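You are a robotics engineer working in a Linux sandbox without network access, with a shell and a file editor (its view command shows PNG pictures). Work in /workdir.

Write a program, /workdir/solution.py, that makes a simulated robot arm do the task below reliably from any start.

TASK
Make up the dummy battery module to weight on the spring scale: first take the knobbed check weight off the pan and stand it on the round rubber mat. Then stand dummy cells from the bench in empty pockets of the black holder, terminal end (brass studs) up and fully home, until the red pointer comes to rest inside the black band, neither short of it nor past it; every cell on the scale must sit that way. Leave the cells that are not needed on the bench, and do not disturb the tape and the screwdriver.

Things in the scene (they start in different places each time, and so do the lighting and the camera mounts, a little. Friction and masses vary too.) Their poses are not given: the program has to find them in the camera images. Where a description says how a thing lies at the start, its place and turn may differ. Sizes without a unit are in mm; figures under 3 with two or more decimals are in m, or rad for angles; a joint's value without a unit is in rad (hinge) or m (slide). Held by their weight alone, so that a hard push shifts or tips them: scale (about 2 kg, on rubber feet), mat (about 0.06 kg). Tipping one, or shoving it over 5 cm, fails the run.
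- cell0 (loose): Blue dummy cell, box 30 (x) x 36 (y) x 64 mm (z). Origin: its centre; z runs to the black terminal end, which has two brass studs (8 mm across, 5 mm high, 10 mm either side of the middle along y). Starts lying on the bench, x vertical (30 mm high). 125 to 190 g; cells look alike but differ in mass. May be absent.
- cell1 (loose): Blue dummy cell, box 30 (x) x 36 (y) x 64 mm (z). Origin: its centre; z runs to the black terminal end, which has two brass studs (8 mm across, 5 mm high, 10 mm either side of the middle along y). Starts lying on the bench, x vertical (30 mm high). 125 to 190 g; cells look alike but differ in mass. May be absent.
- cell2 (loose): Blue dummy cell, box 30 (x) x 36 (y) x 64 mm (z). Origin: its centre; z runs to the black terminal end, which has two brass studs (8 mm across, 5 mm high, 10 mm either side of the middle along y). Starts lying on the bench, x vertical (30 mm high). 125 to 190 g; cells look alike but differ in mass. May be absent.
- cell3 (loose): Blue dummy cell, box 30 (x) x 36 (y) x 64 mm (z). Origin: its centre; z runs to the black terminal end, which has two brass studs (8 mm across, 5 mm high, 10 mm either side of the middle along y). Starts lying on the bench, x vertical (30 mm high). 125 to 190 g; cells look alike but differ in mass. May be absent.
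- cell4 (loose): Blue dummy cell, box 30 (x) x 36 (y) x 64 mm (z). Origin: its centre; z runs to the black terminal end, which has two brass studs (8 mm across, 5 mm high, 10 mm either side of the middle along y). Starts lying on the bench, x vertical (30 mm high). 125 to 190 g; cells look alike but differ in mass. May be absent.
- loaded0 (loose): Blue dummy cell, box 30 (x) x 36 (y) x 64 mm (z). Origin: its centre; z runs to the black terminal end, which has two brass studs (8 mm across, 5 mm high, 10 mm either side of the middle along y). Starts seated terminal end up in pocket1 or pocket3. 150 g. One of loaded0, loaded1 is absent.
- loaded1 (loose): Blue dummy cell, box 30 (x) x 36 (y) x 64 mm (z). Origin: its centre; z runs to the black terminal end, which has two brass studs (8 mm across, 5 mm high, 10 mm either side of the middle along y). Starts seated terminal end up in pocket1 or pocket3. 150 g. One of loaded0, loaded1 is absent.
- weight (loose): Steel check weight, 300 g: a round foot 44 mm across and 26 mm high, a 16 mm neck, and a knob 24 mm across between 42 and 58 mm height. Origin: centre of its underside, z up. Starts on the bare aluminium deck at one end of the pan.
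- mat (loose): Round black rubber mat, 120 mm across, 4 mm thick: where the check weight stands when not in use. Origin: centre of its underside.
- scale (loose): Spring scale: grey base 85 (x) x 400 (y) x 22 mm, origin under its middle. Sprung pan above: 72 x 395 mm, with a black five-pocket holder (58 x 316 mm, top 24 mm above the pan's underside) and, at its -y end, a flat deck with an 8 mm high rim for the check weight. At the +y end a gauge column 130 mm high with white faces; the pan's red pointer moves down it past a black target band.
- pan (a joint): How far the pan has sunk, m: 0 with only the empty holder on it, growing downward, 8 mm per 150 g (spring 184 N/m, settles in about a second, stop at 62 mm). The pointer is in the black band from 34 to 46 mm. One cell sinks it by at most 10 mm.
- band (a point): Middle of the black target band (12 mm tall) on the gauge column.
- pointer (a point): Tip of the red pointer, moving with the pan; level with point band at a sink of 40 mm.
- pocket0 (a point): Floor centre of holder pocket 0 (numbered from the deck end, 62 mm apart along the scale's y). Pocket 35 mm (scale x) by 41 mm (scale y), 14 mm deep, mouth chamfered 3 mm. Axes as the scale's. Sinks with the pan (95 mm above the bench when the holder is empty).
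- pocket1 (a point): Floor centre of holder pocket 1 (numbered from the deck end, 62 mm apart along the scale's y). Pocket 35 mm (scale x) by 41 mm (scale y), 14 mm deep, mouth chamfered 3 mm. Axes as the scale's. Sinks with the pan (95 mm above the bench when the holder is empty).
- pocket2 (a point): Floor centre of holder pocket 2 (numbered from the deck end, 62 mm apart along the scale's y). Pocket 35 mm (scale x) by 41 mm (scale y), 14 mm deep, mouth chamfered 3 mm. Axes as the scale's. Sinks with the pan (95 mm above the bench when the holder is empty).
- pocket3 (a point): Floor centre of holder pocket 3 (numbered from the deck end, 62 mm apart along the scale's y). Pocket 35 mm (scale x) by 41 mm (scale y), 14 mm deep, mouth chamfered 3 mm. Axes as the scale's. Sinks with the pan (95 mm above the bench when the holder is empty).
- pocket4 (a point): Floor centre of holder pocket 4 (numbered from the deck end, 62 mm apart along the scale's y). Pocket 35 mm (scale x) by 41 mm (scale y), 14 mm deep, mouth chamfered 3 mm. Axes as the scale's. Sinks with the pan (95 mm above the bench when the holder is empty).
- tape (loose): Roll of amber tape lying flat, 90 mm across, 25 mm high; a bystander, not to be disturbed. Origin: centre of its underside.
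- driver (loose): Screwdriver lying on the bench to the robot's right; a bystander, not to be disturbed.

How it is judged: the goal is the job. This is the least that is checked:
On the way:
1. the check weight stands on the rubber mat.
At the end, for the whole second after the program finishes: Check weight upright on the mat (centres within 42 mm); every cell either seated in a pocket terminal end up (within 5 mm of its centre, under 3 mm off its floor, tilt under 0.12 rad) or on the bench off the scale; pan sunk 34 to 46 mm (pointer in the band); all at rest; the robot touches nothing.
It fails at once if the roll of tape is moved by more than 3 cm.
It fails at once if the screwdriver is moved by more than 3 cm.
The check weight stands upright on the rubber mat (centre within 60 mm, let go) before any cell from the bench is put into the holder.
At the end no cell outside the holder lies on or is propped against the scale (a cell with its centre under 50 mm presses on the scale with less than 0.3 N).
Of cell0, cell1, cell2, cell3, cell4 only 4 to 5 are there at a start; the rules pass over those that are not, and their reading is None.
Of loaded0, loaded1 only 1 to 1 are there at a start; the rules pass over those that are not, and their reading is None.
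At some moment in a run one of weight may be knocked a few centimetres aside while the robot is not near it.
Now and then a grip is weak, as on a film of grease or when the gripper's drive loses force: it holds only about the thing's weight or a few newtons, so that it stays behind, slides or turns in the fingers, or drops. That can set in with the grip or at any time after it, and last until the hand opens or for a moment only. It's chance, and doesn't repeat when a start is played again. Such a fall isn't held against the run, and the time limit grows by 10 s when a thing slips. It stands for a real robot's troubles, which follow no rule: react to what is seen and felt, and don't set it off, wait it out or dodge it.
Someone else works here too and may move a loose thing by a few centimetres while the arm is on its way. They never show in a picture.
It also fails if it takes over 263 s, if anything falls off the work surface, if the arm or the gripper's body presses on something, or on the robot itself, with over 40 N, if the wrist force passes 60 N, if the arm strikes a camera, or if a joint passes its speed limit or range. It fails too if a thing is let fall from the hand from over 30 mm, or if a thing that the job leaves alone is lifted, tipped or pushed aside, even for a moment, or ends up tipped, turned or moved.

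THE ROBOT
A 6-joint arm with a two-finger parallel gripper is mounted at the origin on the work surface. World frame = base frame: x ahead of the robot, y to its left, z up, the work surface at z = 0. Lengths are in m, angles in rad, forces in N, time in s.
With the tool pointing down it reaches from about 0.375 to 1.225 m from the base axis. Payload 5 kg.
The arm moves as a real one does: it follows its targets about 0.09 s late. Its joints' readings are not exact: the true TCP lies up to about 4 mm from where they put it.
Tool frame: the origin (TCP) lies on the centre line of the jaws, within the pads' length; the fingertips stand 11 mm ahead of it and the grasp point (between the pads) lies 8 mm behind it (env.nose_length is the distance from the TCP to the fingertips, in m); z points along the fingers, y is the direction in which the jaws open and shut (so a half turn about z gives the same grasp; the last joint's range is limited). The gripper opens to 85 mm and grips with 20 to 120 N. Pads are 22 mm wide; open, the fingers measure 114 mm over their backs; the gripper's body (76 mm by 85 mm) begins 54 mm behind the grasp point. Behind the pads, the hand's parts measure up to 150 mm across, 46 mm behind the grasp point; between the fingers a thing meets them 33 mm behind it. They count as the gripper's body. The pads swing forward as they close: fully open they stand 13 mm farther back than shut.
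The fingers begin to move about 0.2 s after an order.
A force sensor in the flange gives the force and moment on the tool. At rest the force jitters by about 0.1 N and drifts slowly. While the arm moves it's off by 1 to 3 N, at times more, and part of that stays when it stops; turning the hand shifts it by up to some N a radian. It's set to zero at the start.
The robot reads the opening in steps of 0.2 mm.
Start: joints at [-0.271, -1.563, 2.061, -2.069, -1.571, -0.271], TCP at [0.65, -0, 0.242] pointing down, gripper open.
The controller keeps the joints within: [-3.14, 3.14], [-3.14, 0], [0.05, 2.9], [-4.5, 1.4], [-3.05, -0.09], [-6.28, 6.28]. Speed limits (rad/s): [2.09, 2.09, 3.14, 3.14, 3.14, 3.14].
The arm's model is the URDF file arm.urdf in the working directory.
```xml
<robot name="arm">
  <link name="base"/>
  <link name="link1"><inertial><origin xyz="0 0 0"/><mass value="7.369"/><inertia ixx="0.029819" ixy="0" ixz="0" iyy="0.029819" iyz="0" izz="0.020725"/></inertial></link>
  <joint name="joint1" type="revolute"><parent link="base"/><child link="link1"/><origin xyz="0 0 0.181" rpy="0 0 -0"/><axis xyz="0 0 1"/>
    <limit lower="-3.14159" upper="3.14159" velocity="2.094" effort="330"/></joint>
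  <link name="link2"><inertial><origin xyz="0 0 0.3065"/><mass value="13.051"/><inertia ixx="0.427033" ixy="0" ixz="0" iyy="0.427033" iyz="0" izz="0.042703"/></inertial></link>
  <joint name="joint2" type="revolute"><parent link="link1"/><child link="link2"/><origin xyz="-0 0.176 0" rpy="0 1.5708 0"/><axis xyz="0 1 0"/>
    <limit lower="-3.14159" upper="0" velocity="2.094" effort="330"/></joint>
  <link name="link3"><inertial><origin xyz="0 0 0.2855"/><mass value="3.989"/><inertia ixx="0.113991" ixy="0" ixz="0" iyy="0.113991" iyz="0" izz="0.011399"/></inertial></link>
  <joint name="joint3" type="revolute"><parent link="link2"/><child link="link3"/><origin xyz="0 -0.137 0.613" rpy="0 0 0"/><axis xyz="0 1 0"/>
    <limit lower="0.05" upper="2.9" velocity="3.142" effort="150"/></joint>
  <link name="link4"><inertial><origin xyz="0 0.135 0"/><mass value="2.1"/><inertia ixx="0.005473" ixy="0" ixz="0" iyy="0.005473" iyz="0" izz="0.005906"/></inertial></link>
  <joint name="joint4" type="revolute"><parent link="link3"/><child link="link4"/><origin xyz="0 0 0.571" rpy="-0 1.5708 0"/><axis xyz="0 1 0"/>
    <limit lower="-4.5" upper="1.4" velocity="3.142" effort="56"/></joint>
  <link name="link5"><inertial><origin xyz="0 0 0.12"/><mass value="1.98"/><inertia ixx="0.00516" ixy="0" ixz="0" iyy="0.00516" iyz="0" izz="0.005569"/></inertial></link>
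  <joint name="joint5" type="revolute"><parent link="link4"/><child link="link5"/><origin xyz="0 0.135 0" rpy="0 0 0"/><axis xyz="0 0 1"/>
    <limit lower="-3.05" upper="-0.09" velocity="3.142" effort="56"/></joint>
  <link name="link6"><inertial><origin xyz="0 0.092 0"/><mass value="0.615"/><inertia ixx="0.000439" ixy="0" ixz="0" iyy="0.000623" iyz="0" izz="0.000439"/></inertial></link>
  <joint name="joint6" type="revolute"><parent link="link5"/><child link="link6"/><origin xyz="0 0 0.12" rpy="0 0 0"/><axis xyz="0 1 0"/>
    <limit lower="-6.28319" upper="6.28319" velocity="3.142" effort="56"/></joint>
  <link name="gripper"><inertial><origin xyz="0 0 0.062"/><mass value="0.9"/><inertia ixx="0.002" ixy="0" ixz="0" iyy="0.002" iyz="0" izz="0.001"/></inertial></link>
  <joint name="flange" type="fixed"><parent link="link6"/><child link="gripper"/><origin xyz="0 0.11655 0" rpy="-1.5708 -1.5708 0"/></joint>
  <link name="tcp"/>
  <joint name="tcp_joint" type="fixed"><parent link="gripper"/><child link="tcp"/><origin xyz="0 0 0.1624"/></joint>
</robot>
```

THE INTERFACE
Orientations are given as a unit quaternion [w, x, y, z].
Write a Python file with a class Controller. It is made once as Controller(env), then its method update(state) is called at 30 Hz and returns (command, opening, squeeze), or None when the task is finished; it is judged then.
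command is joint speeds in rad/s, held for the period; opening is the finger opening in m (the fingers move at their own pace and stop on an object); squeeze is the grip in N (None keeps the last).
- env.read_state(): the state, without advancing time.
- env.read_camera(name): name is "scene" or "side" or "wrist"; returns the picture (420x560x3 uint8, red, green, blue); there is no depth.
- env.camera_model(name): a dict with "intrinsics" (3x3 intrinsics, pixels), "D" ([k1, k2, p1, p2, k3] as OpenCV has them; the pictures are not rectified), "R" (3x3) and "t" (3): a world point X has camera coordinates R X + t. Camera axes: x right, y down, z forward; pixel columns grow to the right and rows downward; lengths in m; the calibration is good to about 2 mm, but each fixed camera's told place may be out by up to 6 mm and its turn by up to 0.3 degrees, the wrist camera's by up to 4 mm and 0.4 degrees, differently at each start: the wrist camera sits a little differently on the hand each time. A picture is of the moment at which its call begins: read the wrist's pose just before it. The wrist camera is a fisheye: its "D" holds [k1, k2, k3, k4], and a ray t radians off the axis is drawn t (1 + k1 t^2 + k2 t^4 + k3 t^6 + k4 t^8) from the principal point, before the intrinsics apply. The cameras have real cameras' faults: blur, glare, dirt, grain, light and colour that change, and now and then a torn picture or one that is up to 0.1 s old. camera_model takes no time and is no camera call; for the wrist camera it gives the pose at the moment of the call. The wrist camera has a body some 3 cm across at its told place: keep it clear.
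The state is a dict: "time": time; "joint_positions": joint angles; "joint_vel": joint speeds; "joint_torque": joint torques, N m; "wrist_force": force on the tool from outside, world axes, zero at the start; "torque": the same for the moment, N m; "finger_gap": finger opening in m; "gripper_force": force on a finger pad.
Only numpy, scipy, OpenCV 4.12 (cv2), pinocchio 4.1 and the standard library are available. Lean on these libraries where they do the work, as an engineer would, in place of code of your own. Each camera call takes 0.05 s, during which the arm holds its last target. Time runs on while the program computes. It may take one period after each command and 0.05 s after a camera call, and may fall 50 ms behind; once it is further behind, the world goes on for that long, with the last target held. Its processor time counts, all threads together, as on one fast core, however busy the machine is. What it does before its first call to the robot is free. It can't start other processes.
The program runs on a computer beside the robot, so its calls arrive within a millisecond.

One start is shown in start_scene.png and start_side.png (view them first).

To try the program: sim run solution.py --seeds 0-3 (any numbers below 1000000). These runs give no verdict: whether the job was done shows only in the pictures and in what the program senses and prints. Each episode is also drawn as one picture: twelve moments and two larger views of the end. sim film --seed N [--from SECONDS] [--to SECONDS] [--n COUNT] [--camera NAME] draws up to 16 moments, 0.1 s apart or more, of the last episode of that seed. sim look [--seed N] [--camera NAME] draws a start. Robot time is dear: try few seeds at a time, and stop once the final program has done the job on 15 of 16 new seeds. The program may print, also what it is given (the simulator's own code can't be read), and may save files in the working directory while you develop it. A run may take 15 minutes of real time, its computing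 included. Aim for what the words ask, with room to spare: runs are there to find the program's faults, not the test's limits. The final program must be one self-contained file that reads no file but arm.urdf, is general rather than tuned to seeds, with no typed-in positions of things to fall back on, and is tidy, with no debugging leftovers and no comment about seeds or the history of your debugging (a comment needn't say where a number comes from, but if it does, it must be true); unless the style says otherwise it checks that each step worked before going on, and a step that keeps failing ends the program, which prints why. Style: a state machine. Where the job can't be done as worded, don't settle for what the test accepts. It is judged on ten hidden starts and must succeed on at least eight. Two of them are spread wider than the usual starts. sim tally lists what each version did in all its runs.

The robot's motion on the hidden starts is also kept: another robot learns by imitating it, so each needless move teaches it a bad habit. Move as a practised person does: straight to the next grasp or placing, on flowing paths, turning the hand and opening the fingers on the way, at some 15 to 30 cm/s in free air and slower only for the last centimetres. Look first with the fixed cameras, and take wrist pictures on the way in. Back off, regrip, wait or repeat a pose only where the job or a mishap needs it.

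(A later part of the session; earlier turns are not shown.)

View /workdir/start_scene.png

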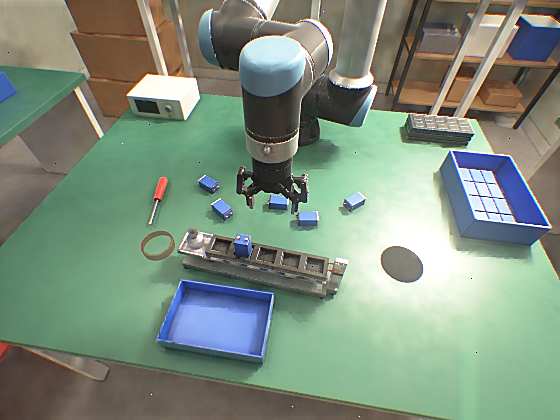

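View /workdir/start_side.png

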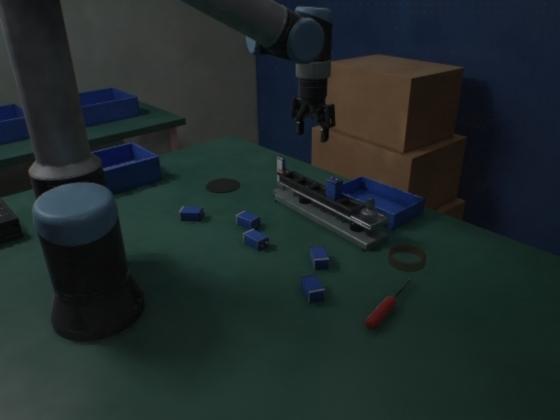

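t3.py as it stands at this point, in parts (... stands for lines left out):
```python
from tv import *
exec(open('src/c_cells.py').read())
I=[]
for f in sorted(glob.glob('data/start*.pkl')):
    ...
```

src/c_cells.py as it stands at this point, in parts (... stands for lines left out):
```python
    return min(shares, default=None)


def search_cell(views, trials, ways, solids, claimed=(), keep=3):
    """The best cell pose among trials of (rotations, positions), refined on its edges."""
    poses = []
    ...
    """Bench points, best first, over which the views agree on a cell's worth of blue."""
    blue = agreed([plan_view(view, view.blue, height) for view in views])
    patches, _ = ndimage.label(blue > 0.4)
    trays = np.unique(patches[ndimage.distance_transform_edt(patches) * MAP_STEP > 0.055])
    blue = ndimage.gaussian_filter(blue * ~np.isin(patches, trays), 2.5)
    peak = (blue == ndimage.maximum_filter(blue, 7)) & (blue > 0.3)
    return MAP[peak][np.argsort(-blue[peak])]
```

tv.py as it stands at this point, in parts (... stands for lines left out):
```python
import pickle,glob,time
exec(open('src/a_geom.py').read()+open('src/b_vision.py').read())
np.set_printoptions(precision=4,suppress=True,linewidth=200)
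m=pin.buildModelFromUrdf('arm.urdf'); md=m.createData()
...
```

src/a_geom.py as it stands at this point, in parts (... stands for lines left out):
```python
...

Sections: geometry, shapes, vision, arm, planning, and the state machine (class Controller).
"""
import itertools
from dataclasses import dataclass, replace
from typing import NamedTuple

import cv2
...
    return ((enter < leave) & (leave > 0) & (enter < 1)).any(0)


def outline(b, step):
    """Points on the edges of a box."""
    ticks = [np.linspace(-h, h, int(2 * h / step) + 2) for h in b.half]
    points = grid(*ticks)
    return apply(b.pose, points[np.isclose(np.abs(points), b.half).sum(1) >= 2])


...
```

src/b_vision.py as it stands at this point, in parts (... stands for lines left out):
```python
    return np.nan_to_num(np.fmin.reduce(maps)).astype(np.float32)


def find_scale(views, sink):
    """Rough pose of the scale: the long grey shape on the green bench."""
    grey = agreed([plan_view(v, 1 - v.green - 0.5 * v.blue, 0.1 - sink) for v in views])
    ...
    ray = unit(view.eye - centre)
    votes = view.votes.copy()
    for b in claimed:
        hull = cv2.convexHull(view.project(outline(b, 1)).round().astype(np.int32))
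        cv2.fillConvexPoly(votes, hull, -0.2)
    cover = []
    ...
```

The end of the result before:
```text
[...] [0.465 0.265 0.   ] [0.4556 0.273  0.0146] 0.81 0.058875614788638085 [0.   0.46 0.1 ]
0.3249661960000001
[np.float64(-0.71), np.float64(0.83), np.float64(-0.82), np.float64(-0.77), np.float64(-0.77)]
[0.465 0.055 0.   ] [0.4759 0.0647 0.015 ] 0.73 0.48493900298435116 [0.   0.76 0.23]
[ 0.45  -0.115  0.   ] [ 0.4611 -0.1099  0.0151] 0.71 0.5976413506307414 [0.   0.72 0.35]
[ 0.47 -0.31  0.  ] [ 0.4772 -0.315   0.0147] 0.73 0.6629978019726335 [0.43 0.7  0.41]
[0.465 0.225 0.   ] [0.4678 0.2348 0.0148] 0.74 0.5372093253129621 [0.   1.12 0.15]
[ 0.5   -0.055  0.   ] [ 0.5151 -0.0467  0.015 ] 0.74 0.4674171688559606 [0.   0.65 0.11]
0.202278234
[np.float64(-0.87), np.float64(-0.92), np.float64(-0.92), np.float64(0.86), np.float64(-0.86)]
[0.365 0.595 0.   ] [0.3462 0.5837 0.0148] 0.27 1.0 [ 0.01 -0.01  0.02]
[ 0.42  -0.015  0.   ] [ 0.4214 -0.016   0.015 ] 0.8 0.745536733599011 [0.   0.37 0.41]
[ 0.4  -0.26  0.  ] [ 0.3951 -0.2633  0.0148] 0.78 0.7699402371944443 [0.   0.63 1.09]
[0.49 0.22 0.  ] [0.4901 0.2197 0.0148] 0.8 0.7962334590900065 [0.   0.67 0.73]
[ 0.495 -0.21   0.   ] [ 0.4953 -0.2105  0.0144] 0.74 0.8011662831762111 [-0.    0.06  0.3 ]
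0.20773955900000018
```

```bash
cd /workdir; python3 - <<'E'
s=open('src/c_cells.py').read()
s=s.replace("""    trays = np.unique(patches[ndimage.distance_transform_edt(patches) * MAP_STEP > 0.055])
""","""    trays = np.r_[patches[ndimage.distance_transform_edt(patches) * MAP_STEP > 0.055],
                  patches[:, 0], patches[:, -1], patches[-1]]
""")
open('src/c_cells.py','w').write(s)
s=open('src/a_geom.py').read()
s=s.replace('''def outline(b, step):
    """Points on the edges of a box."""''','''def outline(b, step=np.inf):
    """Points on the surface of a box; without a step, its corners."""''').replace(".sum(1) >= 2])",".any(1)])").replace("import itertools\n","import itertools\nfrom collections import Counter\n").replace("from typing","from functools import lru_cache\nfrom typing")
open('src/a_geom.py','w').write(s)
s=open('src/b_vision.py').read().replace("outline(b, 1)","outline(b)")
open('src/b_vision.py','w').write(s)
E
cat > src/d_arm.py <<'E'

# ------------------------------------------------------------------------------------ arm

TRAVEL_SPEED, TURN_SPEED = 0.2, 1.05    # mean speeds of a stroke in free air
ARM_LAG = 0.09


class Path:
    """The tool's path as a sum of minimum-jerk strokes, which blend where they overlap."""

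    def __init__(self, origin, strokes=(), goal=None, clock=0.0):
        self.origin, self.strokes, self.clock = origin, list(strokes), clock
        self.goal = origin if goal is None else goal

    def copy(self):
        return Path(self.origin, self.strokes, self.goal, self.clock)

    @property
    def remaining(self):
        return max([start + duration - self.clock for start, duration, _, _ in self.strokes] + [0])

    def add(self, goal, duration=None, overlap=0.0):
        """Adds a stroke that begins `overlap` seconds before the others end."""
        shift = goal[:3, 3] - self.goal[:3, 3]
        spin = pin.log3(goal[:3, :3] @ self.goal[:3, :3].T)
        if duration is None:
            duration = max(np.linalg.norm(shift) / TRAVEL_SPEED, np.linalg.norm(spin) / TURN_SPEED, 0.7)
        self.strokes.append((self.clock + max(self.remaining - overlap, 0), duration, shift, spin))
        self.goal = goal

    def pose(self, ahead=0.0):
        position, rotation = self.origin[:3, 3], self.origin[:3, :3]
        for start, duration, shift, spin in self.strokes:
            u = min(max((self.clock + ahead - start) / duration, 0), 1)
            u = u ** 3 * (10 - 15 * u + 6 * u * u)
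            position, rotation = position + u * shift, pin.exp3(u * spin) @ rotation
        return frame(position, rotation)

    def advance(self, time):
        self.clock += time
        if not self.remaining:
            self.origin, self.strokes = self.goal, []


class Arm:
    """Kinematics, and the joint speeds that follow a Path."""

    def __init__(self, joints):
        self.model = pin.buildModelFromUrdf("arm.urdf")
        self.data = self.model.createData()
        self.tcp = self.model.getFrameId("tcp")
        self.joints = np.array(joints)    # the commanded ones
        self.path = Path(self.tool(self.joints))
        self.pace, self.braking = 1.0, False

    def tool(self, joints):
        pin.framesForwardKinematics(self.model, self.data, joints)
        return self.data.oMf[self.tcp].homogeneous

    def solve(self, pose, joints, rounds=3):
        for _ in range(rounds):
            error = pin.log6(np.linalg.inv(self.tool(joints)) @ pose).vector
            J = pin.computeFrameJacobian(self.model, self.data, joints, self.tcp)
            step = np.linalg.solve(J.T @ J + 1e-6 * np.eye(6), J.T @ error)
            joints = joints + step / max(1, np.abs(step).max() / 0.6)
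        return joints

    def reaches(self, pose, joints):
        return (distance(self.tool(joints), pose) < 2 * MM
                and (joints > self.model.lowerPositionLimit + 0.08).all()
                and (joints < self.model.upperPositionLimit - 0.08).all())

    def links(self, joints):
        """Boxes around the base, upper arm, forearm and the three wrist housings."""
        tool = self.tool(joints)
        upper, fore, wrist1, wrist2 = (self.data.oMi[k].homogeneous for k in (2, 3, 4, 5))
        return [box(np.eye(4), (-90, 90), (-90, 90), (0, 280)),
                box(upper, (-70, 70), (-70, 80), (-80, 680)),
                box(fore, (-48, 48), (-48, 48), (-60, 571)),
                box(wrist1, (-48, 48), (-65, 90), (-48, 48)),
                box(wrist2, (-48, 48), (-48, 48), (-60, 75)),
                box(tool, (-48, 48), (-48, 48), (-340, -162))]

    def command(self):
        self.pace = np.clip(self.pace + (-DT if self.braking else DT) / 0.25, 0, 1)
        for _ in range(4):
            joints = self.solve(self.path.pose(self.pace * DT), self.joints)
            excess = np.max(np.abs(joints - self.joints) / DT / self.model.velocityLimit) / 0.7
            if excess <= 1:
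                break
            self.pace /= 1.02 * excess
        self.path.advance(self.pace * DT)
        speeds = (joints - self.joints) / DT / max(excess, 1)
        self.joints = self.joints + speeds * DT
        return speeds

    def brake(self):
        """Comes to a smooth stop along the path and forgets the rest of it."""
        self.braking = True
        while self.pace and self.path.remaining:
            yield
        self.stop_at(self.path.pose())

    def stop_at(self, pose):
        self.path, self.pace, self.braking = Path(pose), 1.0, False


# ------------------------------------------------------------------------------- planning

BENCH = box(np.eye(4), (-2000, 2000), (-2000, 2000), (-500, 0))
STANDOFF = 55 * MM      # the last, straight part of a reach
MAX_LEAN = 62 * DEG     # of the hand from the vertical


@dataclass(eq=False)
class Thing:
    is_cell: bool
    pose: np.ndarray
    fallen: bool = False    # it may lie in any attitude

    def boxes(self, pose=None):
        pose = self.pose if pose is None else pose
        if self.is_cell:
            return [cell_box(pose), box(pose, (-4, 4), (-14, 14), (32, 37))]
        return weight_boxes(pose)


class Grasp(NamedTuple):
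    tool: np.ndarray    # the tool's pose in the thing's frame
    width: float
    cost: float
    opening: float = 0.0


def tool_over(point, side, angle, camera=1):
    """Tool pose at a point of a thing, its body leaning by an angle from the thing's z towards
    `side`; with camera = 1 the wrist camera is on the side away from the thing's z."""
    z = -np.sin(angle) * side - np.cos(angle) * EZ
    x = camera * (np.cos(angle) * side - np.sin(angle) * EZ)
    return frame(point, np.c_[x, np.cross(z, x), z])


def cell_grasps():
    """Those across the cell's y and over its terminal end lead straight to a pocket; the others
    serve to put a cell down in a better attitude."""
    for axis, sign, camera in itertools.product((0, 1), (1, -1), (1, -1)):
        side = sign * np.eye(3)[axis]
        for angle in (0, 20, 35, 45, 52, 59, 75, 90, 110, 135, 160, 180):
            across = (CELL_HALF[axis] - 8 * MM) * min(1, np.sin(angle * DEG) / 0.57)
            along = 12 * MM * (1 if angle < 60 else -1 if angle > 120 else 0)
            cost = abs(angle - 45) / 40 + (camera < 0) * 1.5 + 5 * axis + 4 * (angle > 60)
            yield Grasp(tool_over(across * side + along * EZ, side, angle * DEG, camera),
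                        2 * CELL_HALF[1 - axis], cost)


def weight_grasps(pose):
    """By the knob: from above if the weight stands, leaning over the knob if it lies."""
    if pose[2, 2] > 0.9:
        return [Grasp(tool_over(46 * MM * EZ, turn(EZ, a * DEG) @ EX, 0), 24 * MM, 0)
                for a in range(0, 360, 15)]
    up = unit(pose[2, :3] * [1, 1, 0])
    return [Grasp(tool_over(50 * MM * EZ + 2 * MM * up, up, a * DEG, camera), 24 * MM,
                  abs(a - 45) / 40 + (camera < 0))
            for a in (35, 45, 52, 59) for camera in (1, -1)]


def lean(tool):
    return np.arccos(np.clip(-tool[2, 2], -1, 1))


def backed_off(tool, length):
    return tool @ frame(-length * EZ)


class Planner:
    """Chooses grasps and routes that keep the hand, the wrist and what is held clear."""

    def __init__(self, arm, camera_place):
        self.arm = arm
        self.camera = Box(frame(camera_place), np.full(3, 17 * MM))
        self.hand_points = lru_cache(self.hand_points)

    def hand_points(self, gap_mm):
        boxes = hand_boxes(np.eye(4), gap_mm * MM) + [self.camera]
        return np.concatenate([outline(b, 0.024) for b in boxes])

    def load(self, gap, held=()):
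        """Points, in the tool's frame, of the hand and of boxes that it holds."""
        return np.concatenate([self.hand_points(round(gap / MM)), *[outline(b, 0.016) for b in held]])

    def clearance(self, tool, joints, points, obstacles):
        if not self.arm.reaches(tool, joints):
            return -1.0
        links = self.arm.links(joints)
        wrist = np.array([b.pose[:3, 3] + end * b.half * (b.half == b.half.max()) @ b.pose[:3, :3].T
                          for b in links[3:] for end in (-0.5, 0.5)])
        near = [b for b in obstacles if distance(b.pose, tool) < 0.22 + np.linalg.norm(b.half)]
        return min(gap_to([BENCH, *near, *links[:3]], apply(tool, points)).min(),
                   gap_to([BENCH, *obstacles, *links[:2]], wrist).min() - 0.065)

    def joints_for(self, tool):
        """The joints with which the arm would arrive at a pose from where it is."""
        path, joints = Path(self.arm.path.pose()), self.arm.joints
        path.add(tool, 1.0)
        for time in (0.3, 0.45, 0.6, 0.75, 1.0, 1.0):
            joints = self.arm.solve(path.pose(time), joints, 2)
        return joints

    def room_at(self, tools, points, obstacles):
        """The least clearance over a few poses that follow one another."""
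        joints, room = self.joints_for(tools[0]), np.inf
        for tool in tools:
            joints = self.arm.solve(tool, joints)
            room = min(room, self.clearance(tool, joints, points, obstacles))
        return room

    def grasp(self, thing, obstacles, start):
        """The cheapest grasp with room for the fingers, or None."""
        options = []
        for grasp in CELL_GRASPS if thing.is_cell else weight_grasps(thing.pose):
            tool = thing.pose @ grasp.tool
            if lean(tool) < MAX_LEAN - 5 * DEG:
                options.append(grasp._replace(cost=grasp.cost + 0.3 * angle_between(start, tool)))
        best = None
        for grasp in sorted(options, key=lambda g: g.cost):
            tool = thing.pose @ grasp.tool
            for spare, cost in ((22 * MM, 0), (12 * MM, 0.3)):
                if best and best.cost <= grasp.cost + cost:
                    break
                opening = grasp.width + spare + (not thing.is_cell) * 8 * MM
                room = self.room_at([backed_off(tool, d) for d in (STANDOFF, STANDOFF / 2, 0)],
                                    self.load(opening), obstacles)
                cost += grasp.cost + max(6 * MM - room, 0) / (3 * MM)
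                if room > 2.5 * MM and (not best or cost < best.cost):
                    best = grasp._replace(cost=cost, opening=opening)
        return best

    def route(self, goal, points, obstacles, entries):
        """The present path carried on to a goal by the least detour that is clear, or None.
        entries are offsets from which the goal may be approached, best first."""
        live = self.arm.path
        inward = -unit(live.goal[:3, 3] * [1, 1, 0])
        exits = [0 * EZ, 0.04 * EZ, 0.05 * inward, 0.09 * inward, 0.08 * EZ,
                 0.06 * (EZ + inward), 0.14 * EZ]
        detours = sorted(itertools.product(exits, entries), key=lambda d: sum(
            np.linalg.norm(offset * [1, 1, 1.5]) for offset in d))
        start = live.pose()
        ends = [(start, self.clearance(start, self.arm.joints, points, obstacles)),
                (goal, self.room_at([goal], points, obstacles))]
        for out, entry in detours:
            path = live.copy()
            if out.any():
                path.add(shifted(path.goal, out), 0.8, overlap=0.45)
            path.add(shifted(goal, entry), overlap=0.65 if out.any() else 0.5)
            if entry.any():
                path.add(goal, 0.8, overlap=0.6)
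            if self.is_clear(path, points, obstacles, ends):
                return path
        return None

    def is_clear(self, path, points, obstacles, ends):
        """Near its ends a path need be no clearer than the ends themselves are."""
        joints = self.arm.joints
        for time in np.arange(0.2, path.remaining, 0.09):
            tool = path.pose(time)
            joints = self.arm.solve(tool, joints, 2)
            needed = min(12 * MM, *[room - 2 * MM + 0.25 * max(distance(tool, end) - 0.04, 0)
                                    for end, room in ends if room > -1], 1)
            if self.clearance(tool, joints, points, obstacles) < needed:
                return False
        return True


CELL_GRASPS = list(cell_grasps())

E
cat > src/e_ctl.py <<'E'

# -------------------------------------------------------------------------- state machine

SQUEEZE = 60.0
HOVER = 26 * MM             # a cell waits this far over its seat, 12 mm clear of the holder
CELL_SINK = 8.4 * MM        # what an average cell adds
WEIGHT_SINK = 0.3 * SINK_PER_KG
START_SINK = 0.45 * SINK_PER_KG
ENOUGH = BAND_SINK - BAND_HALF + 1.5 * MM    # short of this, one more cell still fits in the band
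MAX_SETBACKS = 5


class GiveUp(Exception):
    pass


class Controller:
    """Each state is a generator that yields once a period and returns the next state.

    survey -> choose -> reach -> grip -> carry -> seat -> weigh -> choose ... -> inspect
                                      `-> put_down -> choose
    A thing lost from the hand, or not found where it was, leads to recover and on to survey.
    """

    def __init__(self, env):
        self.env = env
        self.state = env.read_state()
        self.arm = Arm(self.state["joint_positions"])
        wrist = env.camera_model("wrist")
        eye = -np.array(wrist["R"]).T @ np.array(wrist["t"])
        self.planner = Planner(self.arm, apply(np.linalg.inv(self.arm.path.goal), eye))
        self.opening = 0.085
        self.camera_offset = {name: np.zeros(3) for name in ("wrist", "scene", "side")}
        self.scale = self.mat = self.weight = None
        self.cells, self.seated, self.clutter = [], [], []
        self.target = self.grasp = self.pocket = None
        self.held = self.in_hand = None
        self.dropped = None
        self.setbacks = Counter()
        self.activity = self.first_look()

    def update(self, state):
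        self.state = state
        if self.held and state["finger_gap"] < 0.5 * self.grasp.width:
            self.enter(self.recover)
        try:
            while True:
                try:
                    next(self.activity)
                    return self.arm.command(), self.opening, SQUEEZE
                except StopIteration as finished:
                    if finished.value is None:
                        return None
                    self.enter(finished.value)
        except GiveUp as reason:
            print(f"Stopped: {reason}.")
            return None

    def enter(self, state):
        self.activity = state()

    def setback(self, what):
        print(f"{self.state['time']:.1f} s: {what}")
        self.setbacks[what] += 1
        if self.setbacks[what] > MAX_SETBACKS:
            raise GiveUp(f"{what}, {self.setbacks[what]} times")

    # ---- what is known

    def scale_boxes(self):
        return self.scale.boxes() + [cell_box(self.scale.seat(p)) for p in self.seated]

    def solids(self, but=None):
        things = [t for t in [self.weight, *self.cells] if t and t is not but and t is not self.held]
        return self.scale_boxes() + [b for thing in things for b in thing.boxes()]

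    def obstacles(self, but=None):
        studs = [box(self.scale.seat(p), (-4, 4), (-14, 14), (32, 37)) for p in self.seated]
        return self.solids(but) + studs + self.clutter

    def on_scale(self, thing):
        """Whether a thing lies on the scale or may touch it."""
        points = np.concatenate([outline(b, 0.012) for b in thing.boxes()])
        return gap_to(self.scale_boxes(), points).min() < 5 * MM

    def weight_is_on_mat(self, within=0.03):
        return self.weight.pose[2, 2] > 0.9 and distance(self.weight.pose, self.mat) < within

    def force(self):
        return np.array(self.state["wrist_force"])

    # ---- looking

    def look(self, name="wrist"):
        state = self.env.read_state()
        model = self.env.camera_model(name)
        picture = self.env.read_camera(name)
        joints = np.array(state["joint_positions"])
        tool = self.arm.tool(joints)
        robot = hand_boxes(tool, state["finger_gap"]) + self.arm.links(joints)
        view = View(name, model, picture, tool, robot)
        view.correct(self.camera_offset[name])
        return view

    def look_around(self):
        return [self.look(name) for name in ("wrist", "scene", "side")]

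    def follow_scale(self, view):
        """Fits the scale where it was last seen; whether it was there."""
        pose = self.scale.pose
        level = frame(pose[:3, 3], turn(EZ, np.arctan2(pose[1, 0], pose[0, 0])))
        scale, quality = fit_scale([view], replace(self.scale, pose=level), self.seated,
                                   freedom((2.5, 2.5, 2), (0.25, 0.25, 0.5), 2.5))
        if quality > 0.5:
            self.scale = scale
        return quality > 0.5

    def check_scale(self, views):
        """Looks for the scale afresh if it has been moved; whether it is now known."""
        scale, quality = fit_scale(views, self.scale, self.seated, freedom((3, 3, 1), (0, 0, 1), 1))
        if quality < 0.5:
            scale, quality = find_scale(views, self.scale.sink)
        if quality > 0.45 and distance(scale.pose, self.scale.pose) > 5 * MM:
            self.scale = scale
        return quality > 0.45

    def search_fallen(self, views, centre, reach, solids, claimed):
        """A cell in any attitude; one resting squarely on the bench or the holder is likelier."""
        levels = [0.0]
        if gap_to(self.scale.boxes(), centre[None])[0] < 0.04 and centre[2] > 0.045:
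            levels = [HOLDER_TOP * MM - self.scale.sink]
        trials = [trial for level in levels for trial in resting_trials(
            centre * [1, 1, 0] + level * EZ, CELL_RESTS, reach, 0.005)]
        square = search_cell(views, trials, SLIDING, solids, claimed, 2)
        askew = search_cell(views, askew_trials(square.pose[:3, 3], 0.016, 0.008), TUMBLING, solids, claimed, 5)
        lowest = outline(cell_box(askew.pose))[:, 2].min()
        return askew if askew.quality > square.quality + 0.08 and lowest > -4 * MM else square

    def find_cells(self, views):
        """Lists the cells that are not seated."""
        solids = self.scale_boxes() + (self.weight.boxes() if self.weight else [])
        spots = [spot + 0.015 * EZ for spot in blue_spots(views[1:], 0.018)]
        if self.dropped:
            height = HOLDER_TOP * MM - self.scale.sink + 0.02
            spots += [spot + height * EZ for spot in blue_spots(views[1:], height)
                      if gap_to(self.scale.boxes(), spot[None] + height * EZ)[0] < 0.03]
        known, found = self.cells, []
        for spot in spots:
            claimed = [cell_box(cell.pose) for cell in found]
            if gap_to(claimed + solids[5:] + [BENCH], spot[None])[0] < 8 * MM:
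                continue
            fit = search_cell(views, resting_trials(spot * [1, 1, 0], [FLAT], 0.02, 0.005),
                              SLIDING, solids, claimed, 2)
            fallen = bool(self.dropped) and not any(
                distance(cell.pose, fit.pose) < 8 * MM and not cell.fallen for cell in known)
            if fallen:
                fit = self.search_fallen(views, spot, 0.02, solids, claimed)
            cover = [cell_cover([view], fit.pose, solids, claimed) for view in views]
            cover = [c for c in cover if c is not None]
            free = gap_to(claimed + solids, fit.pose[None, :3, 3])[0] > 10 * MM
            if free and fit.quality > 0.5 and cover and min(cover) > -0.2 and max(cover) > 0.4:
                found.append(Thing(True, with_terminal(views, fit.pose, solids + claimed), fallen))
        unseen = [cell for cell in known
                  if all(cell_cover([view], cell.pose, solids) is None for view in views[1:])
                  and all(distance(cell.pose, other.pose) > 0.03 for other in found)]
        self.cells = found + unseen

    def find_weight(self, views, near, reach):
        """The weight, standing on the deck, the mat or the bench near a pose; or None."""
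        solids = self.scale_boxes() + [cell_box(cell.pose) for cell in self.cells]
        ground = frame(near[:3, 3] * [1, 1, 0] + MAT_TOP / 2 * EZ)
        fits = [locate_weight(views, ground, reach, solids)]
        if np.linalg.norm((near - self.scale.deck())[:2, 3]) < reach:
            fits.append(locate_weight(views, self.scale.deck(), 0.021, solids))
        fit = max(fits, key=lambda f: f.quality)
        return Thing(False, fit.pose) if fit.quality > 0.5 else None

    def follow_thing(self, view, thing):
        """The thing's pose if it is still about where it was, or None."""
        solids = self.solids(thing)
        if not thing.is_cell:
            fit = locate_weight([view], thing.pose, 0.012, solids)
            return fit.pose if fit.quality > 0.55 else None
        fit = fit_cell([view], thing.pose, freedom((3.5, 3.5, 1.5), (0, 0, 5)), solids)
        if fit.quality > 0.62 and (cell_cover([view], fit.pose, solids) or 0) > -0.3:
            return with_terminal([view], fit.pose, solids)
        return None

    def search_thing(self, view, thing):
        """The thing's pose after a wider search in a wrist picture, or None."""
        if not thing.is_cell:
            found = self.find_weight([view], thing.pose, 0.07)
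            return found and found.pose
        solids = self.scale_boxes()
        claimed = [cell_box(cell.pose) for cell in self.cells if cell is not thing]
        if thing.fallen:
            fit = self.search_fallen([view], thing.pose[:3, 3], 0.025, solids, claimed)
        else:
            trials = resting_trials(thing.pose[:3, 3] * [1, 1, 0], [FLAT], 0.06, 0.006)
            fit = search_cell([view], trials, SLIDING, solids, claimed)
        if fit.quality > 0.55 and (cell_cover([view], fit.pose, solids, claimed) or 0) > -0.3:
            return with_terminal([view], fit.pose, solids)
        return None

    def follow_held(self, view):
        """Measures how the cell sits between the fingers; whether that worked."""
        axes = view.tool[:3, :3]
        ways = freedom((3, 1.5, 3), (0.5, 4, 0.5), axes=axes)
        fit = fit_cell([view], view.tool @ self.in_hand, ways)
        if fit.quality < 0.62 or (cell_cover([view], fit.pose) or 0) < 0.3:
            pose = view.tool @ self.in_hand
            rotations = [turn(axes[:, 1], a * DEG) @ pose[:3, :3] for a in range(-90, 90, 8)]
            positions = apply(view.tool, grid(span(0.036, 0.004), [0.0], span(0.032, 0.004) + 0.008))
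            fit = search_cell([view], [(rotations, positions)], ways, [], keep=6)
        if fit.quality < 0.55:
            return False
        self.in_hand = np.linalg.inv(view.tool) @ with_terminal([view], fit.pose)
        view.robot += self.held.boxes(fit.pose)
        return True

    # ---- moving

    def wait(self, seconds):
        end = self.state["time"] + seconds
        while self.state["time"] < end:
            yield

    def until_left(self, seconds):
        while self.arm.path.remaining > seconds:
            yield

    def settle(self):
        yield from self.until_left(0)
        yield from self.wait(ARM_LAG)

    def travel(self, goal, entries=()):
        """Sets off for a goal on a clear route; whether there is one."""
        held = self.held.boxes(self.in_hand) if self.held else ()
        points = self.planner.load(self.state["finger_gap"] if held else self.opening, held)
        entries = [*entries, 0 * EZ, 0.04 * EZ, 0.1 * EZ]
        path = self.planner.route(goal, points, self.obstacles(), entries)
        if path:
            self.arm.path = path
        return bool(path)

    def guarded(self, limit, left=0.0):
        """Follows the path, but stops dead if the force changes by a limit; whether it did."""
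        before = self.force()
        while self.arm.path.remaining > left:
            yield
            if np.linalg.norm(self.force() - before) > limit:
                self.arm.stop_at(self.arm.tool(np.array(self.state["joint_positions"])))
                return True
        return False

    def release(self, opening):
        self.held, self.opening = None, opening
        end = self.state["time"] + 1.0
        while self.state["finger_gap"] < opening - 2 * MM and self.state["time"] < end:
            yield

    def withdraw(self, length=STANDOFF):
        self.arm.path.add(backed_off(self.arm.path.goal, length), 0.8)

    # ---- states

    def first_look(self):
        """Finds everything, and corrects the cameras' told places on the fingers and the scale."""
        self.camera_offset = dict.fromkeys(self.camera_offset, np.zeros(3))
        views = wrist, *fixed = self.look_around()
        offset, mount_quality = fit_mount(wrist, self.state["finger_gap"])
        if mount_quality > 0.6:
            self.camera_offset["wrist"] = offset
            wrist.correct(offset)
        scale, _ = find_scale(views, START_SINK)
        self.seated = [p for p in range(5) if (cell_cover(views, scale.seat(p), scale.boxes()) or 0) > 0]
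        self.scale, quality = fit_scale([wrist], scale, self.seated, freedom((3, 3, 1), (0, 0, 0.6)))
        for name, view in zip(("scene", "side"), fixed):
            seen, agreement = fit_scale([view], self.scale, self.seated, freedom((5, 5, 4)))
            quality = min(quality, agreement + 0.1)
            self.camera_offset[name] = view.R @ (self.scale.pose - seen.pose)[:3, 3]
            view.correct(self.camera_offset[name])
        mat = fit_mat(views, find_mat(views), 6)
        self.mat = mat.pose
        self.weight = self.find_weight(views, self.scale.deck(), 0.03)
        if min(quality, mat.quality) < 0.5 or len(self.seated) != 1 or not self.weight:
            self.setback("the scale, the weight or the mat was not found")
            yield from self.wait(0.2)
            return self.first_look
        self.find_cells(views)
        self.clutter = find_clutter(fixed, self.solids() + [box(self.mat, (-50, 50), (-50, 50), (0, 4))])
        return self.choose

    def choose(self):
        """Decides what to fetch next, and how."""
        yield from ()
        self.pocket = None
        free = [p for p in range(5) if p not in self.seated]
        strays = [cell for cell in self.cells if self.on_scale(cell)]
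        if not self.weight_is_on_mat():
            wanted = [self.weight]
        elif strays:
            wanted = strays
        elif self.scale.sink > BAND_SINK + BAND_HALF:
            self.setback("the pointer is past the band")
            wanted = [Thing(True, self.scale.seat(self.seated.pop()))]
            self.cells += wanted
        elif self.scale.sink < ENOUGH and free and self.cells:
            wanted = self.cells
        elif self.scale.sink < BAND_SINK - BAND_HALF:
            self.setback("the pointer is short of the band and no cell or pocket is left")
            return self.stand_back
        else:
            return self.inspect
        hand = self.arm.path.goal
        seat = self.scale.seat(free[0]) if free else hand

        def detour(thing):
            return 4 * (distance(hand, thing.pose) + distance(thing.pose, seat)) + thing.fallen

        plans = []
        for thing in sorted(wanted, key=detour):
            if plans and detour(thing) + 0.5 > min(plans)[0]:
                break
            grasp = self.planner.grasp(thing, self.obstacles(thing), hand)
            if grasp:
                plans.append((detour(thing) + grasp.cost, len(plans), thing, grasp))
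        if not plans:
            self.setback("there is no room for a grasp")
            return self.stand_back
        _, _, self.target, self.grasp = min(plans)
        return self.reach

    def reach(self):
        """Brings the open fingers around the target, aiming by a wrist picture on the way in."""
        thing, grasp = self.target, self.grasp
        aim = thing.pose @ grasp.tool
        if not self.travel(backed_off(aim, STANDOFF)):
            self.setback("there is no clear way to a grasp")
            return self.stand_back
        arrival = self.arm.path.remaining
        yield from self.until_left(max(arrival - 0.5, 0.9))
        self.opening = grasp.opening
        if thing.fallen:
            yield from self.settle()
            view = self.look()
            pose = self.search_thing(view, thing)
        else:
            yield from self.until_left(0.3)
            self.arm.path.add(aim, 1.15, overlap=0.3)
            yield from self.until_left(0.88)
            pose = self.follow_thing(self.look(), thing)
            if pose is None:
                yield from self.arm.brake()
                yield from self.wait(0.2)
                pose = self.search_thing(self.look(), thing)
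        if pose is None:
            yield from self.arm.brake()
            self.setback("a thing was not where it had been seen")
            return self.stand_back
        thing.pose = pose
        if not thing.is_cell and self.weight_is_on_mat():
            yield from self.arm.brake()
            return self.choose
        tool = min((pose @ frame(rotation=turn(EZ, a)) @ grasp.tool for a in (0, np.pi)),
                   key=lambda T: angle_between(T, aim))
        if distance(tool, aim) > 9 * MM or angle_between(tool, aim) > 12 * DEG:
            yield from self.arm.brake()
            self.setback("a thing had moved")
            return self.choose
        self.in_hand = np.linalg.inv(tool) @ pose
        self.arm.path.add(tool, 0.5 if self.arm.path.goal is aim else 1.0, overlap=np.inf)
        if (yield from self.guarded(10, left=0.15)):
            self.setback("the fingers met something on the way in")
            self.withdraw()
            yield from self.settle()
            return self.survey
        return self.grip

    def grip(self):
        thing = self.target
        self.opening = 0.0
        yield from self.until_left(0)
        self.check_scale([self.look("scene")])
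        end, last = self.state["time"] + 1.5, np.inf
        while self.state["time"] < end:
            gap = self.state["finger_gap"]
            if gap < self.grasp.opening - 4 * MM and last - gap < 0.3 * MM:
                break
            last = gap
            yield
        if abs(self.state["finger_gap"] - self.grasp.width) > 3 * MM:
            self.setback("the fingers did not close on the thing")
            self.dropped, thing.fallen = thing, True
            yield from self.release(max(self.grasp.opening, self.state["finger_gap"] + 8 * MM))
            self.withdraw()
            yield from self.settle()
            return self.survey
        yield from self.wait(0.06)
        if thing.is_cell:
            self.cells.remove(thing)
        self.held, rise = thing, 0.04
        if self.on_scale(thing) and thing.pose[2, 3] > 0.03:
            relief = CELL_SINK if thing.is_cell else WEIGHT_SINK
            self.scale, rise = replace(self.scale, sink=self.scale.sink - relief), 0.05
        self.arm.path.add(shifted(self.arm.path.goal, rise * EZ), 0.75)
        return self.carry if thing.is_cell else self.put_down

    def seating_pose(self):
        """The tool's pose with the held cell home in the chosen pocket, or None if the cell sits
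        in the fingers in a way that does not allow it."""
        tool = np.linalg.inv(self.in_hand)
        if abs(tool[1, 1]) < 0.95 or tool[2, 3] < 3 * MM:
            return None
        tools = [self.scale.seat(self.pocket) @ frame(rotation=turn(EZ, a)) @ tool for a in (0, np.pi)]
        hand = self.arm.path.goal
        tools.sort(key=lambda T: angle_between(T, hand) + 2 * unit(T[:2, 3]) @ T[:2, 0])
        points = self.planner.load(self.grasp.width)
        return next((T for T in tools if lean(T) < MAX_LEAN + 3 * DEG and self.planner.room_at(
            [shifted(T, HOVER * EZ), T], points, self.obstacles()) > 2 * MM), None)

    def carry(self):
        """Turns the cell upright on the way to the first free pocket from the deck end."""
        free = [p for p in range(5) if p not in self.seated]
        if not free or self.scale.sink >= ENOUGH or not self.weight_is_on_mat():
            return self.put_down
        self.pocket = free[0]
        goal = self.seating_pose()
        if goal is None:
            return self.put_down
        inward = self.scale.pose[:3, 0] * -np.sign(self.scale.pose[:3, 0] @ goal[:3, 3])
        if not self.travel(shifted(goal, HOVER * EZ), [0.03 * inward + 0.01 * EZ, 0.07 * inward + 0.02 * EZ]):
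            self.setback("there is no clear way to the pocket")
            return self.put_down
        for left in (self.arm.path.remaining - 0.7, 1.0):
            yield from self.until_left(left)
            before = self.in_hand
            self.follow_held(self.look())
            if distance(before, self.in_hand) > 7 * MM or angle_between(before, self.in_hand) > 10 * DEG:
                self.setback("the cell shifted in the fingers")
                yield from self.arm.brake()
                return self.carry
        return self.seat

    def seat(self):
        """Lines the cell up with its pocket as one picture shows both, and presses it home."""
        yield from self.settle()
        goals = []
        for _ in range(6):
            view = self.look()
            if self.follow_held(view) and self.follow_scale(view):
                goals.append(self.seating_pose())
                if goals[-1] is None:
                    return self.put_down
                if len(goals) > 1 and distance(*goals[-2:]) < 1.2 * MM:
                    break
            yield
        else:
            self.setback("the cell and its pocket were not seen clearly")
            self.check_scale(self.look_around())
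            self.withdraw(0.03)
            return self.carry
        goal = shifted(goals[-1], (goals[-2] - goals[-1])[:3, 3] / 2)
        hover = shifted(goal, HOVER * EZ)
        if distance(hover, view.tool) > 9 * MM or angle_between(hover, view.tool) > 8 * DEG:
            self.setback("the cell was not over its pocket")
            if not self.travel(hover):
                return self.put_down
            return self.seat
        self.arm.path.add(hover, 0.4)
        self.arm.path.add(shifted(goal, -CELL_SINK * EZ), 1.0, overlap=0.32)
        self.scale = replace(self.scale, sink=self.scale.sink + CELL_SINK)
        jammed = yield from self.guarded(9)
        view = self.look()
        if not jammed and self.follow_held(view) and self.follow_scale(view):
            jammed = not self.is_home(view.tool @ self.in_hand, 5 * MM)
        if jammed:
            self.setback("the cell did not go into its pocket")
            self.scale = replace(self.scale, sink=self.scale.sink - CELL_SINK)
            self.arm.path.add(hover, 0.8)
            return self.seat
        yield from self.release(self.grasp.width + 8 * MM)
        return self.weigh

    def is_home(self, pose, within):
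        error = np.linalg.inv(self.scale.seat(self.pocket)) @ pose
        return np.linalg.norm(error[:2, 3]) < 5 * MM and error[2, 3] < within and error[2, 2] > np.cos(0.1)

    def weigh(self):
        """Checks that the cell stayed home and, backing away, reads the gauge."""
        self.withdraw()
        yield from self.until_left(0.7)
        self.seated.append(self.pocket)
        view = self.look()
        self.follow_scale(view)
        fit = fit_cell([view], self.scale.seat(self.pocket), freedom((1.5, 1.5, 2.5), (2, 2, 2)),
                       self.scale.boxes())
        if fit.quality < 0.5 or not self.is_home(fit.pose, 3.5 * MM):
            self.setback("a cell did not stay home")
            self.dropped = Thing(True, fit.pose)
            yield from self.settle()
            return self.survey
        if self.scale.sink > ENOUGH - 3.5 * MM:
            yield from self.read_gauge()
        return self.choose

    def read_gauge(self):
        """Reads the pointer against the band until it has come to rest."""
        yield from self.settle()
        readings = []
        for _ in range(12):
            view = self.look()
            if self.follow_scale(view):
                sink = read_pointer(view, self.scale, self.scale_boxes()[3:])
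                agrees = sink is not None and abs(sink - self.scale.sink) < 3 * MM
                readings.append(sink if agrees else self.scale.sink)
            if len(readings) > 2 and np.ptp(readings[-3:]) < 0.8 * MM:
                break
            yield
        if readings:
            self.scale = replace(self.scale, sink=np.median(readings[-3:]))

    def resting_poses(self):
        """Where and how the held thing could be put down, best first."""
        tool = self.arm.path.goal
        if not self.held.is_cell:
            poses = [frame(self.mat[:3, 3] + MAT_TOP * EZ, turn(EZ, a * DEG)) for a in range(0, 360, 15)]
            return sorted(poses, key=lambda T: angle_between(T, tool @ self.in_hand))
        spots = MAP[::4, ::4].reshape(-1, 3) + 0.015 * EZ
        radius = np.linalg.norm(spots, axis=1)
        mat = box(self.mat, (-60, 60), (-60, 60), (0, 4))
        room = np.minimum(gap_to(self.obstacles() + [mat], spots), gap_to(self.scale.boxes(), spots) - 0.03)
        merit = np.minimum(room, 0.08) * 6 - np.linalg.norm(spots - tool[:3, 3], axis=1)
        usable = (room > 0.045) & (radius > 0.45) & (radius < np.linalg.norm(self.scale.pose[:3, 3]))
        spots = spots[usable][np.argsort(-merit[usable])][:12:4] * [1, 1, 0]
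        rests = [(UPRIGHT, 0), (FLAT, 0.5), (FLAT @ turn(EZ, np.pi), 0.5),
                 (ON_SIDE, 5), (ON_SIDE @ turn(EZ, np.pi), 5)]
        options = []
        for (rest, cost), yaw, spot in itertools.product(rests, np.arange(0, 360, 30) * DEG, spots):
            pose = frame(spot + half_height(rest) * EZ, turn(EZ, yaw) @ rest)
            along = pose[:3, 1 if rest is UPRIGHT else 2] @ self.scale.pose[:3, 1]
            options.append((cost + 3 * (1 - abs(along)) + 0.3 * angle_between(pose, tool @ self.in_hand), pose))
        return [pose for _, pose in sorted(options, key=lambda option: option[0])]

    def put_down(self):
        """Stands the weight on the mat, or lays a cell on the bench to be gripped afresh."""
        thing, above = self.held, 0.012 * EZ
        points = self.planner.load(self.grasp.opening)
        for pose in self.resting_poses():
            goal = pose @ np.linalg.inv(self.in_hand)
            if (lean(goal) < MAX_LEAN
                    and self.planner.room_at([goal, backed_off(goal, STANDOFF)], points, self.obstacles()) > 3 * MM
                    and self.travel(shifted(goal, 3 * above))):
                break
        else:
            raise GiveUp("there is no room to put down what the hand holds")
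        yield from self.until_left(0.3)
        self.arm.path.add(shifted(goal, above / 2), 0.8, overlap=0.3)
        if not thing.is_cell:
            yield from self.until_left(0.55)
            view = self.look()
            mat = fit_mat([view], self.mat, 8, thing.boxes(view.tool @ self.in_hand))
            if mat.quality < 0.6:
                yield from self.arm.brake()
                self.setback("the mat was not where it had been seen")
                views = self.look_around()
                self.mat = fit_mat(views, find_mat(views), 6).pose
                return self.put_down
            self.mat = mat.pose
        if not (yield from self.guarded(6, left=0.3)):
            self.arm.path.add(shifted(goal, -above / 2), 1.2, overlap=0.3)
            yield from self.guarded(4)
        thing.pose = self.arm.path.goal @ self.in_hand
        thing.pose, thing.fallen = frame(thing.pose[:3, 3] * [1, 1, 0] + pose[2, 3] * EZ, pose[:3, :3]), False
        self.held, self.opening = None, self.grasp.opening
        if thing.is_cell:
            self.setback("a cell had to be put down to be gripped afresh")
            thing.fallen = abs(pose[2, 0]) < 0.9
            self.cells.append(thing)
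        else:
            self.find_cells(self.look_around())
        yield from self.release(self.opening)
        self.withdraw()
        yield from self.until_left(0.65)
        if self.follow_thing(self.look(), thing) is None:
            self.setback("a thing did not stay as it was put down")
            self.dropped = thing
            yield from self.settle()
            return self.survey
        return self.choose

    def recover(self):
        """The fingers have closed on nothing: stops and lets the thing come to rest."""
        self.dropped, self.held = self.held, None
        self.dropped.pose = self.arm.path.pose() @ self.in_hand
        self.setback("a thing slipped from the fingers")
        yield from self.arm.brake()
        self.arm.path.add(shifted(self.arm.path.goal, 0.03 * EZ), 0.6)
        yield from self.until_left(0.3)
        self.opening = self.grasp.opening
        yield from self.settle()
        return self.survey

    def stand_back(self):
        """Lifts the hand to where the cameras see the whole job."""
        here = self.arm.path.goal
        self.arm.path.add(frame(np.r_[here[:2, 3], max(here[2, 3], 0.2)], here[:3, :3]))
        side = 0.12 * (-1) ** sum(self.setbacks.values())
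        inward = -unit(self.scale.pose[:3, 3] * [1, 1, 0])
        place = self.scale.pose[:3, 3] + 0.03 * inward + side * self.scale.pose[:3, 1] + 0.26 * EZ
        self.travel(tool_over(place, unit(here[:3, 0] * [1, 1, 0]), 0))
        yield from self.settle()
        return self.survey

    def survey(self):
        """Finds everything again after a mishap."""
        yield from ()
        views = self.look_around()
        if not self.check_scale(views):
            self.setback("the scale was not found")
            return self.stand_back
        return self.choose

    def inspect(self):
        """The last check, with the hand clear: the weight must still stand on the mat."""
        yield from self.settle()
        views = self.look_around()
        mat = fit_mat(views, self.mat, 8, self.solids())
        if mat.quality > 0.5:
            self.mat = mat.pose
        weight = self.find_weight(views, self.mat, 0.08)
        if weight is None:
            self.setback("the weight was not seen on the mat")
            return self.stand_back
        self.weight = weight
        if not self.weight_is_on_mat():
            self.setback("the weight had been knocked aside")
            return self.choose
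        print(f"Done: {len(self.seated)} cells seated, pointer at {self.scale.sink / MM:.1f} mm.")
        return None
E
cat > src/z_dev.py <<'E'

import pickle, os, time, traceback
np.set_printoptions(precision=3, suppress=True, linewidth=200)
_C=Controller; _LOG=dict(views=[],ticks=[],fits=[],text=[]); _T=[0]
_print=print
def log(*a): _LOG['text'].append('%6.2f '%_T[0]+' '.join(str(x) for x in a))
def print(*a): log('##',*a); _print(*a)
_V=View.__init__
def _vi(s,name,model,picture,tool,robot):
    _V(s,name,model,picture,tool,robot); s.id=len(_LOG['views']); _LOG['views'].append(dict(name=name,model=model,pic=picture,tool=tool,robot=[tuple(b) for b in robot],time=_T[0]))
View.__init__=_vi
_co=View.correct
def _cor(s,o): _co(s,o); _LOG['views'][s.id]['t']=s.t
View.correct=_cor
_fe=fit_edges
def fit_edges(views,model,pose,ways,sink=0.0):
    import sys
    f=_fe(views,model,pose,ways,sink); fr=sys._getframe(1); who=[]
    while fr and len(who)<3:
        if fr.f_code.co_name[0]!='<': who.append(fr.f_code.co_name)
        fr=fr.f_back
    _LOG['fits'].append(dict(views=[v.id for v in views],who=who,pose=f.pose,sink=f.sink,q=f.quality,p0=pose))
    if who[1] not in('search_cell','find_scale'): log('   fit#%d'%(len(_LOG['fits'])-1),'/'.join(who[:2]),[v.id for v in views],'q=%.2f'%f.quality,(f.pose[:3,3]*1e3).round(1),'d',((f.pose-pose)[:3,3]*1e3).round(1),'%.1fdeg'%(angle_between(f.pose,pose)/DEG),'sink %.1f'%(f.sink*1e3) if sink else '')
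    return f
_rp=read_pointer
def read_pointer(v,s,b):
    r=_rp(v,s,b); log('   pointer',r and round(r*1e3,2),'fit %.2f'%(s.sink*1e3)); return r
class Controller(_C):
    def enter(s,st):
        log('>',st.__name__, 'seated',s.seated,'cells',[(tuple((c.pose[:3,3]*1e3).round().astype(int).tolist()),int(c.fallen)) for c in s.cells] if st.__name__=='choose' else '', 'grasp %.2f lean %.0f open %.0f'%(s.grasp.cost,lean(s.target.pose@s.grasp.tool)/DEG,s.grasp.opening*1e3) if st.__name__=='reach' else '')
        s.name=st.__name__; super().enter(st)
    def is_home(s,pose,w):
        e=np.linalg.inv(s.scale.seat(s.pocket))@pose; log('   home',(e[:3,3]*1e3).round(1),'tilt %.1f'%(np.arccos(min(1,e[2,2]))/DEG)); return super().is_home(pose,w)
    def update(s,st):
        _T[0]=st['time']; t=time.process_time()
        try: r=super().update(st)
        except Exception: print(traceback.format_exc()); r=None
        _LOG['ticks'].append(dict(st,cpu=time.process_time()-t,name=getattr(s,'name',''),cmd=s.arm.path.pose(),tool=s.arm.tool(np.array(st['joint_positions']))))
        if r is None or st['time']>150:
            if s.arm.path.remaining==0: s.look_around()
            e=s.env.camera_model('scene'); key='%05d'%(abs(e['t'][0]*1e7)%1e5); _print('log',key)
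            _LOG['off']=s.camera_offset
            pickle.dump(_LOG,open('data/run_%s.pkl'%key,'wb')); open('data/run_%s.txt'%key,'w').write('\n'.join(_LOG['text'])+'\n'); return None
        return r
E
cat > mk.sh <<'E'
cat src/a_geom.py src/b_vision.py src/c_cells.py src/d_arm.py src/e_ctl.py > solution.py; cat solution.py src/z_dev.py > dev.py
E
sh mk.sh; time sim run dev.py --seeds 2; cat data/run_*.txt
```

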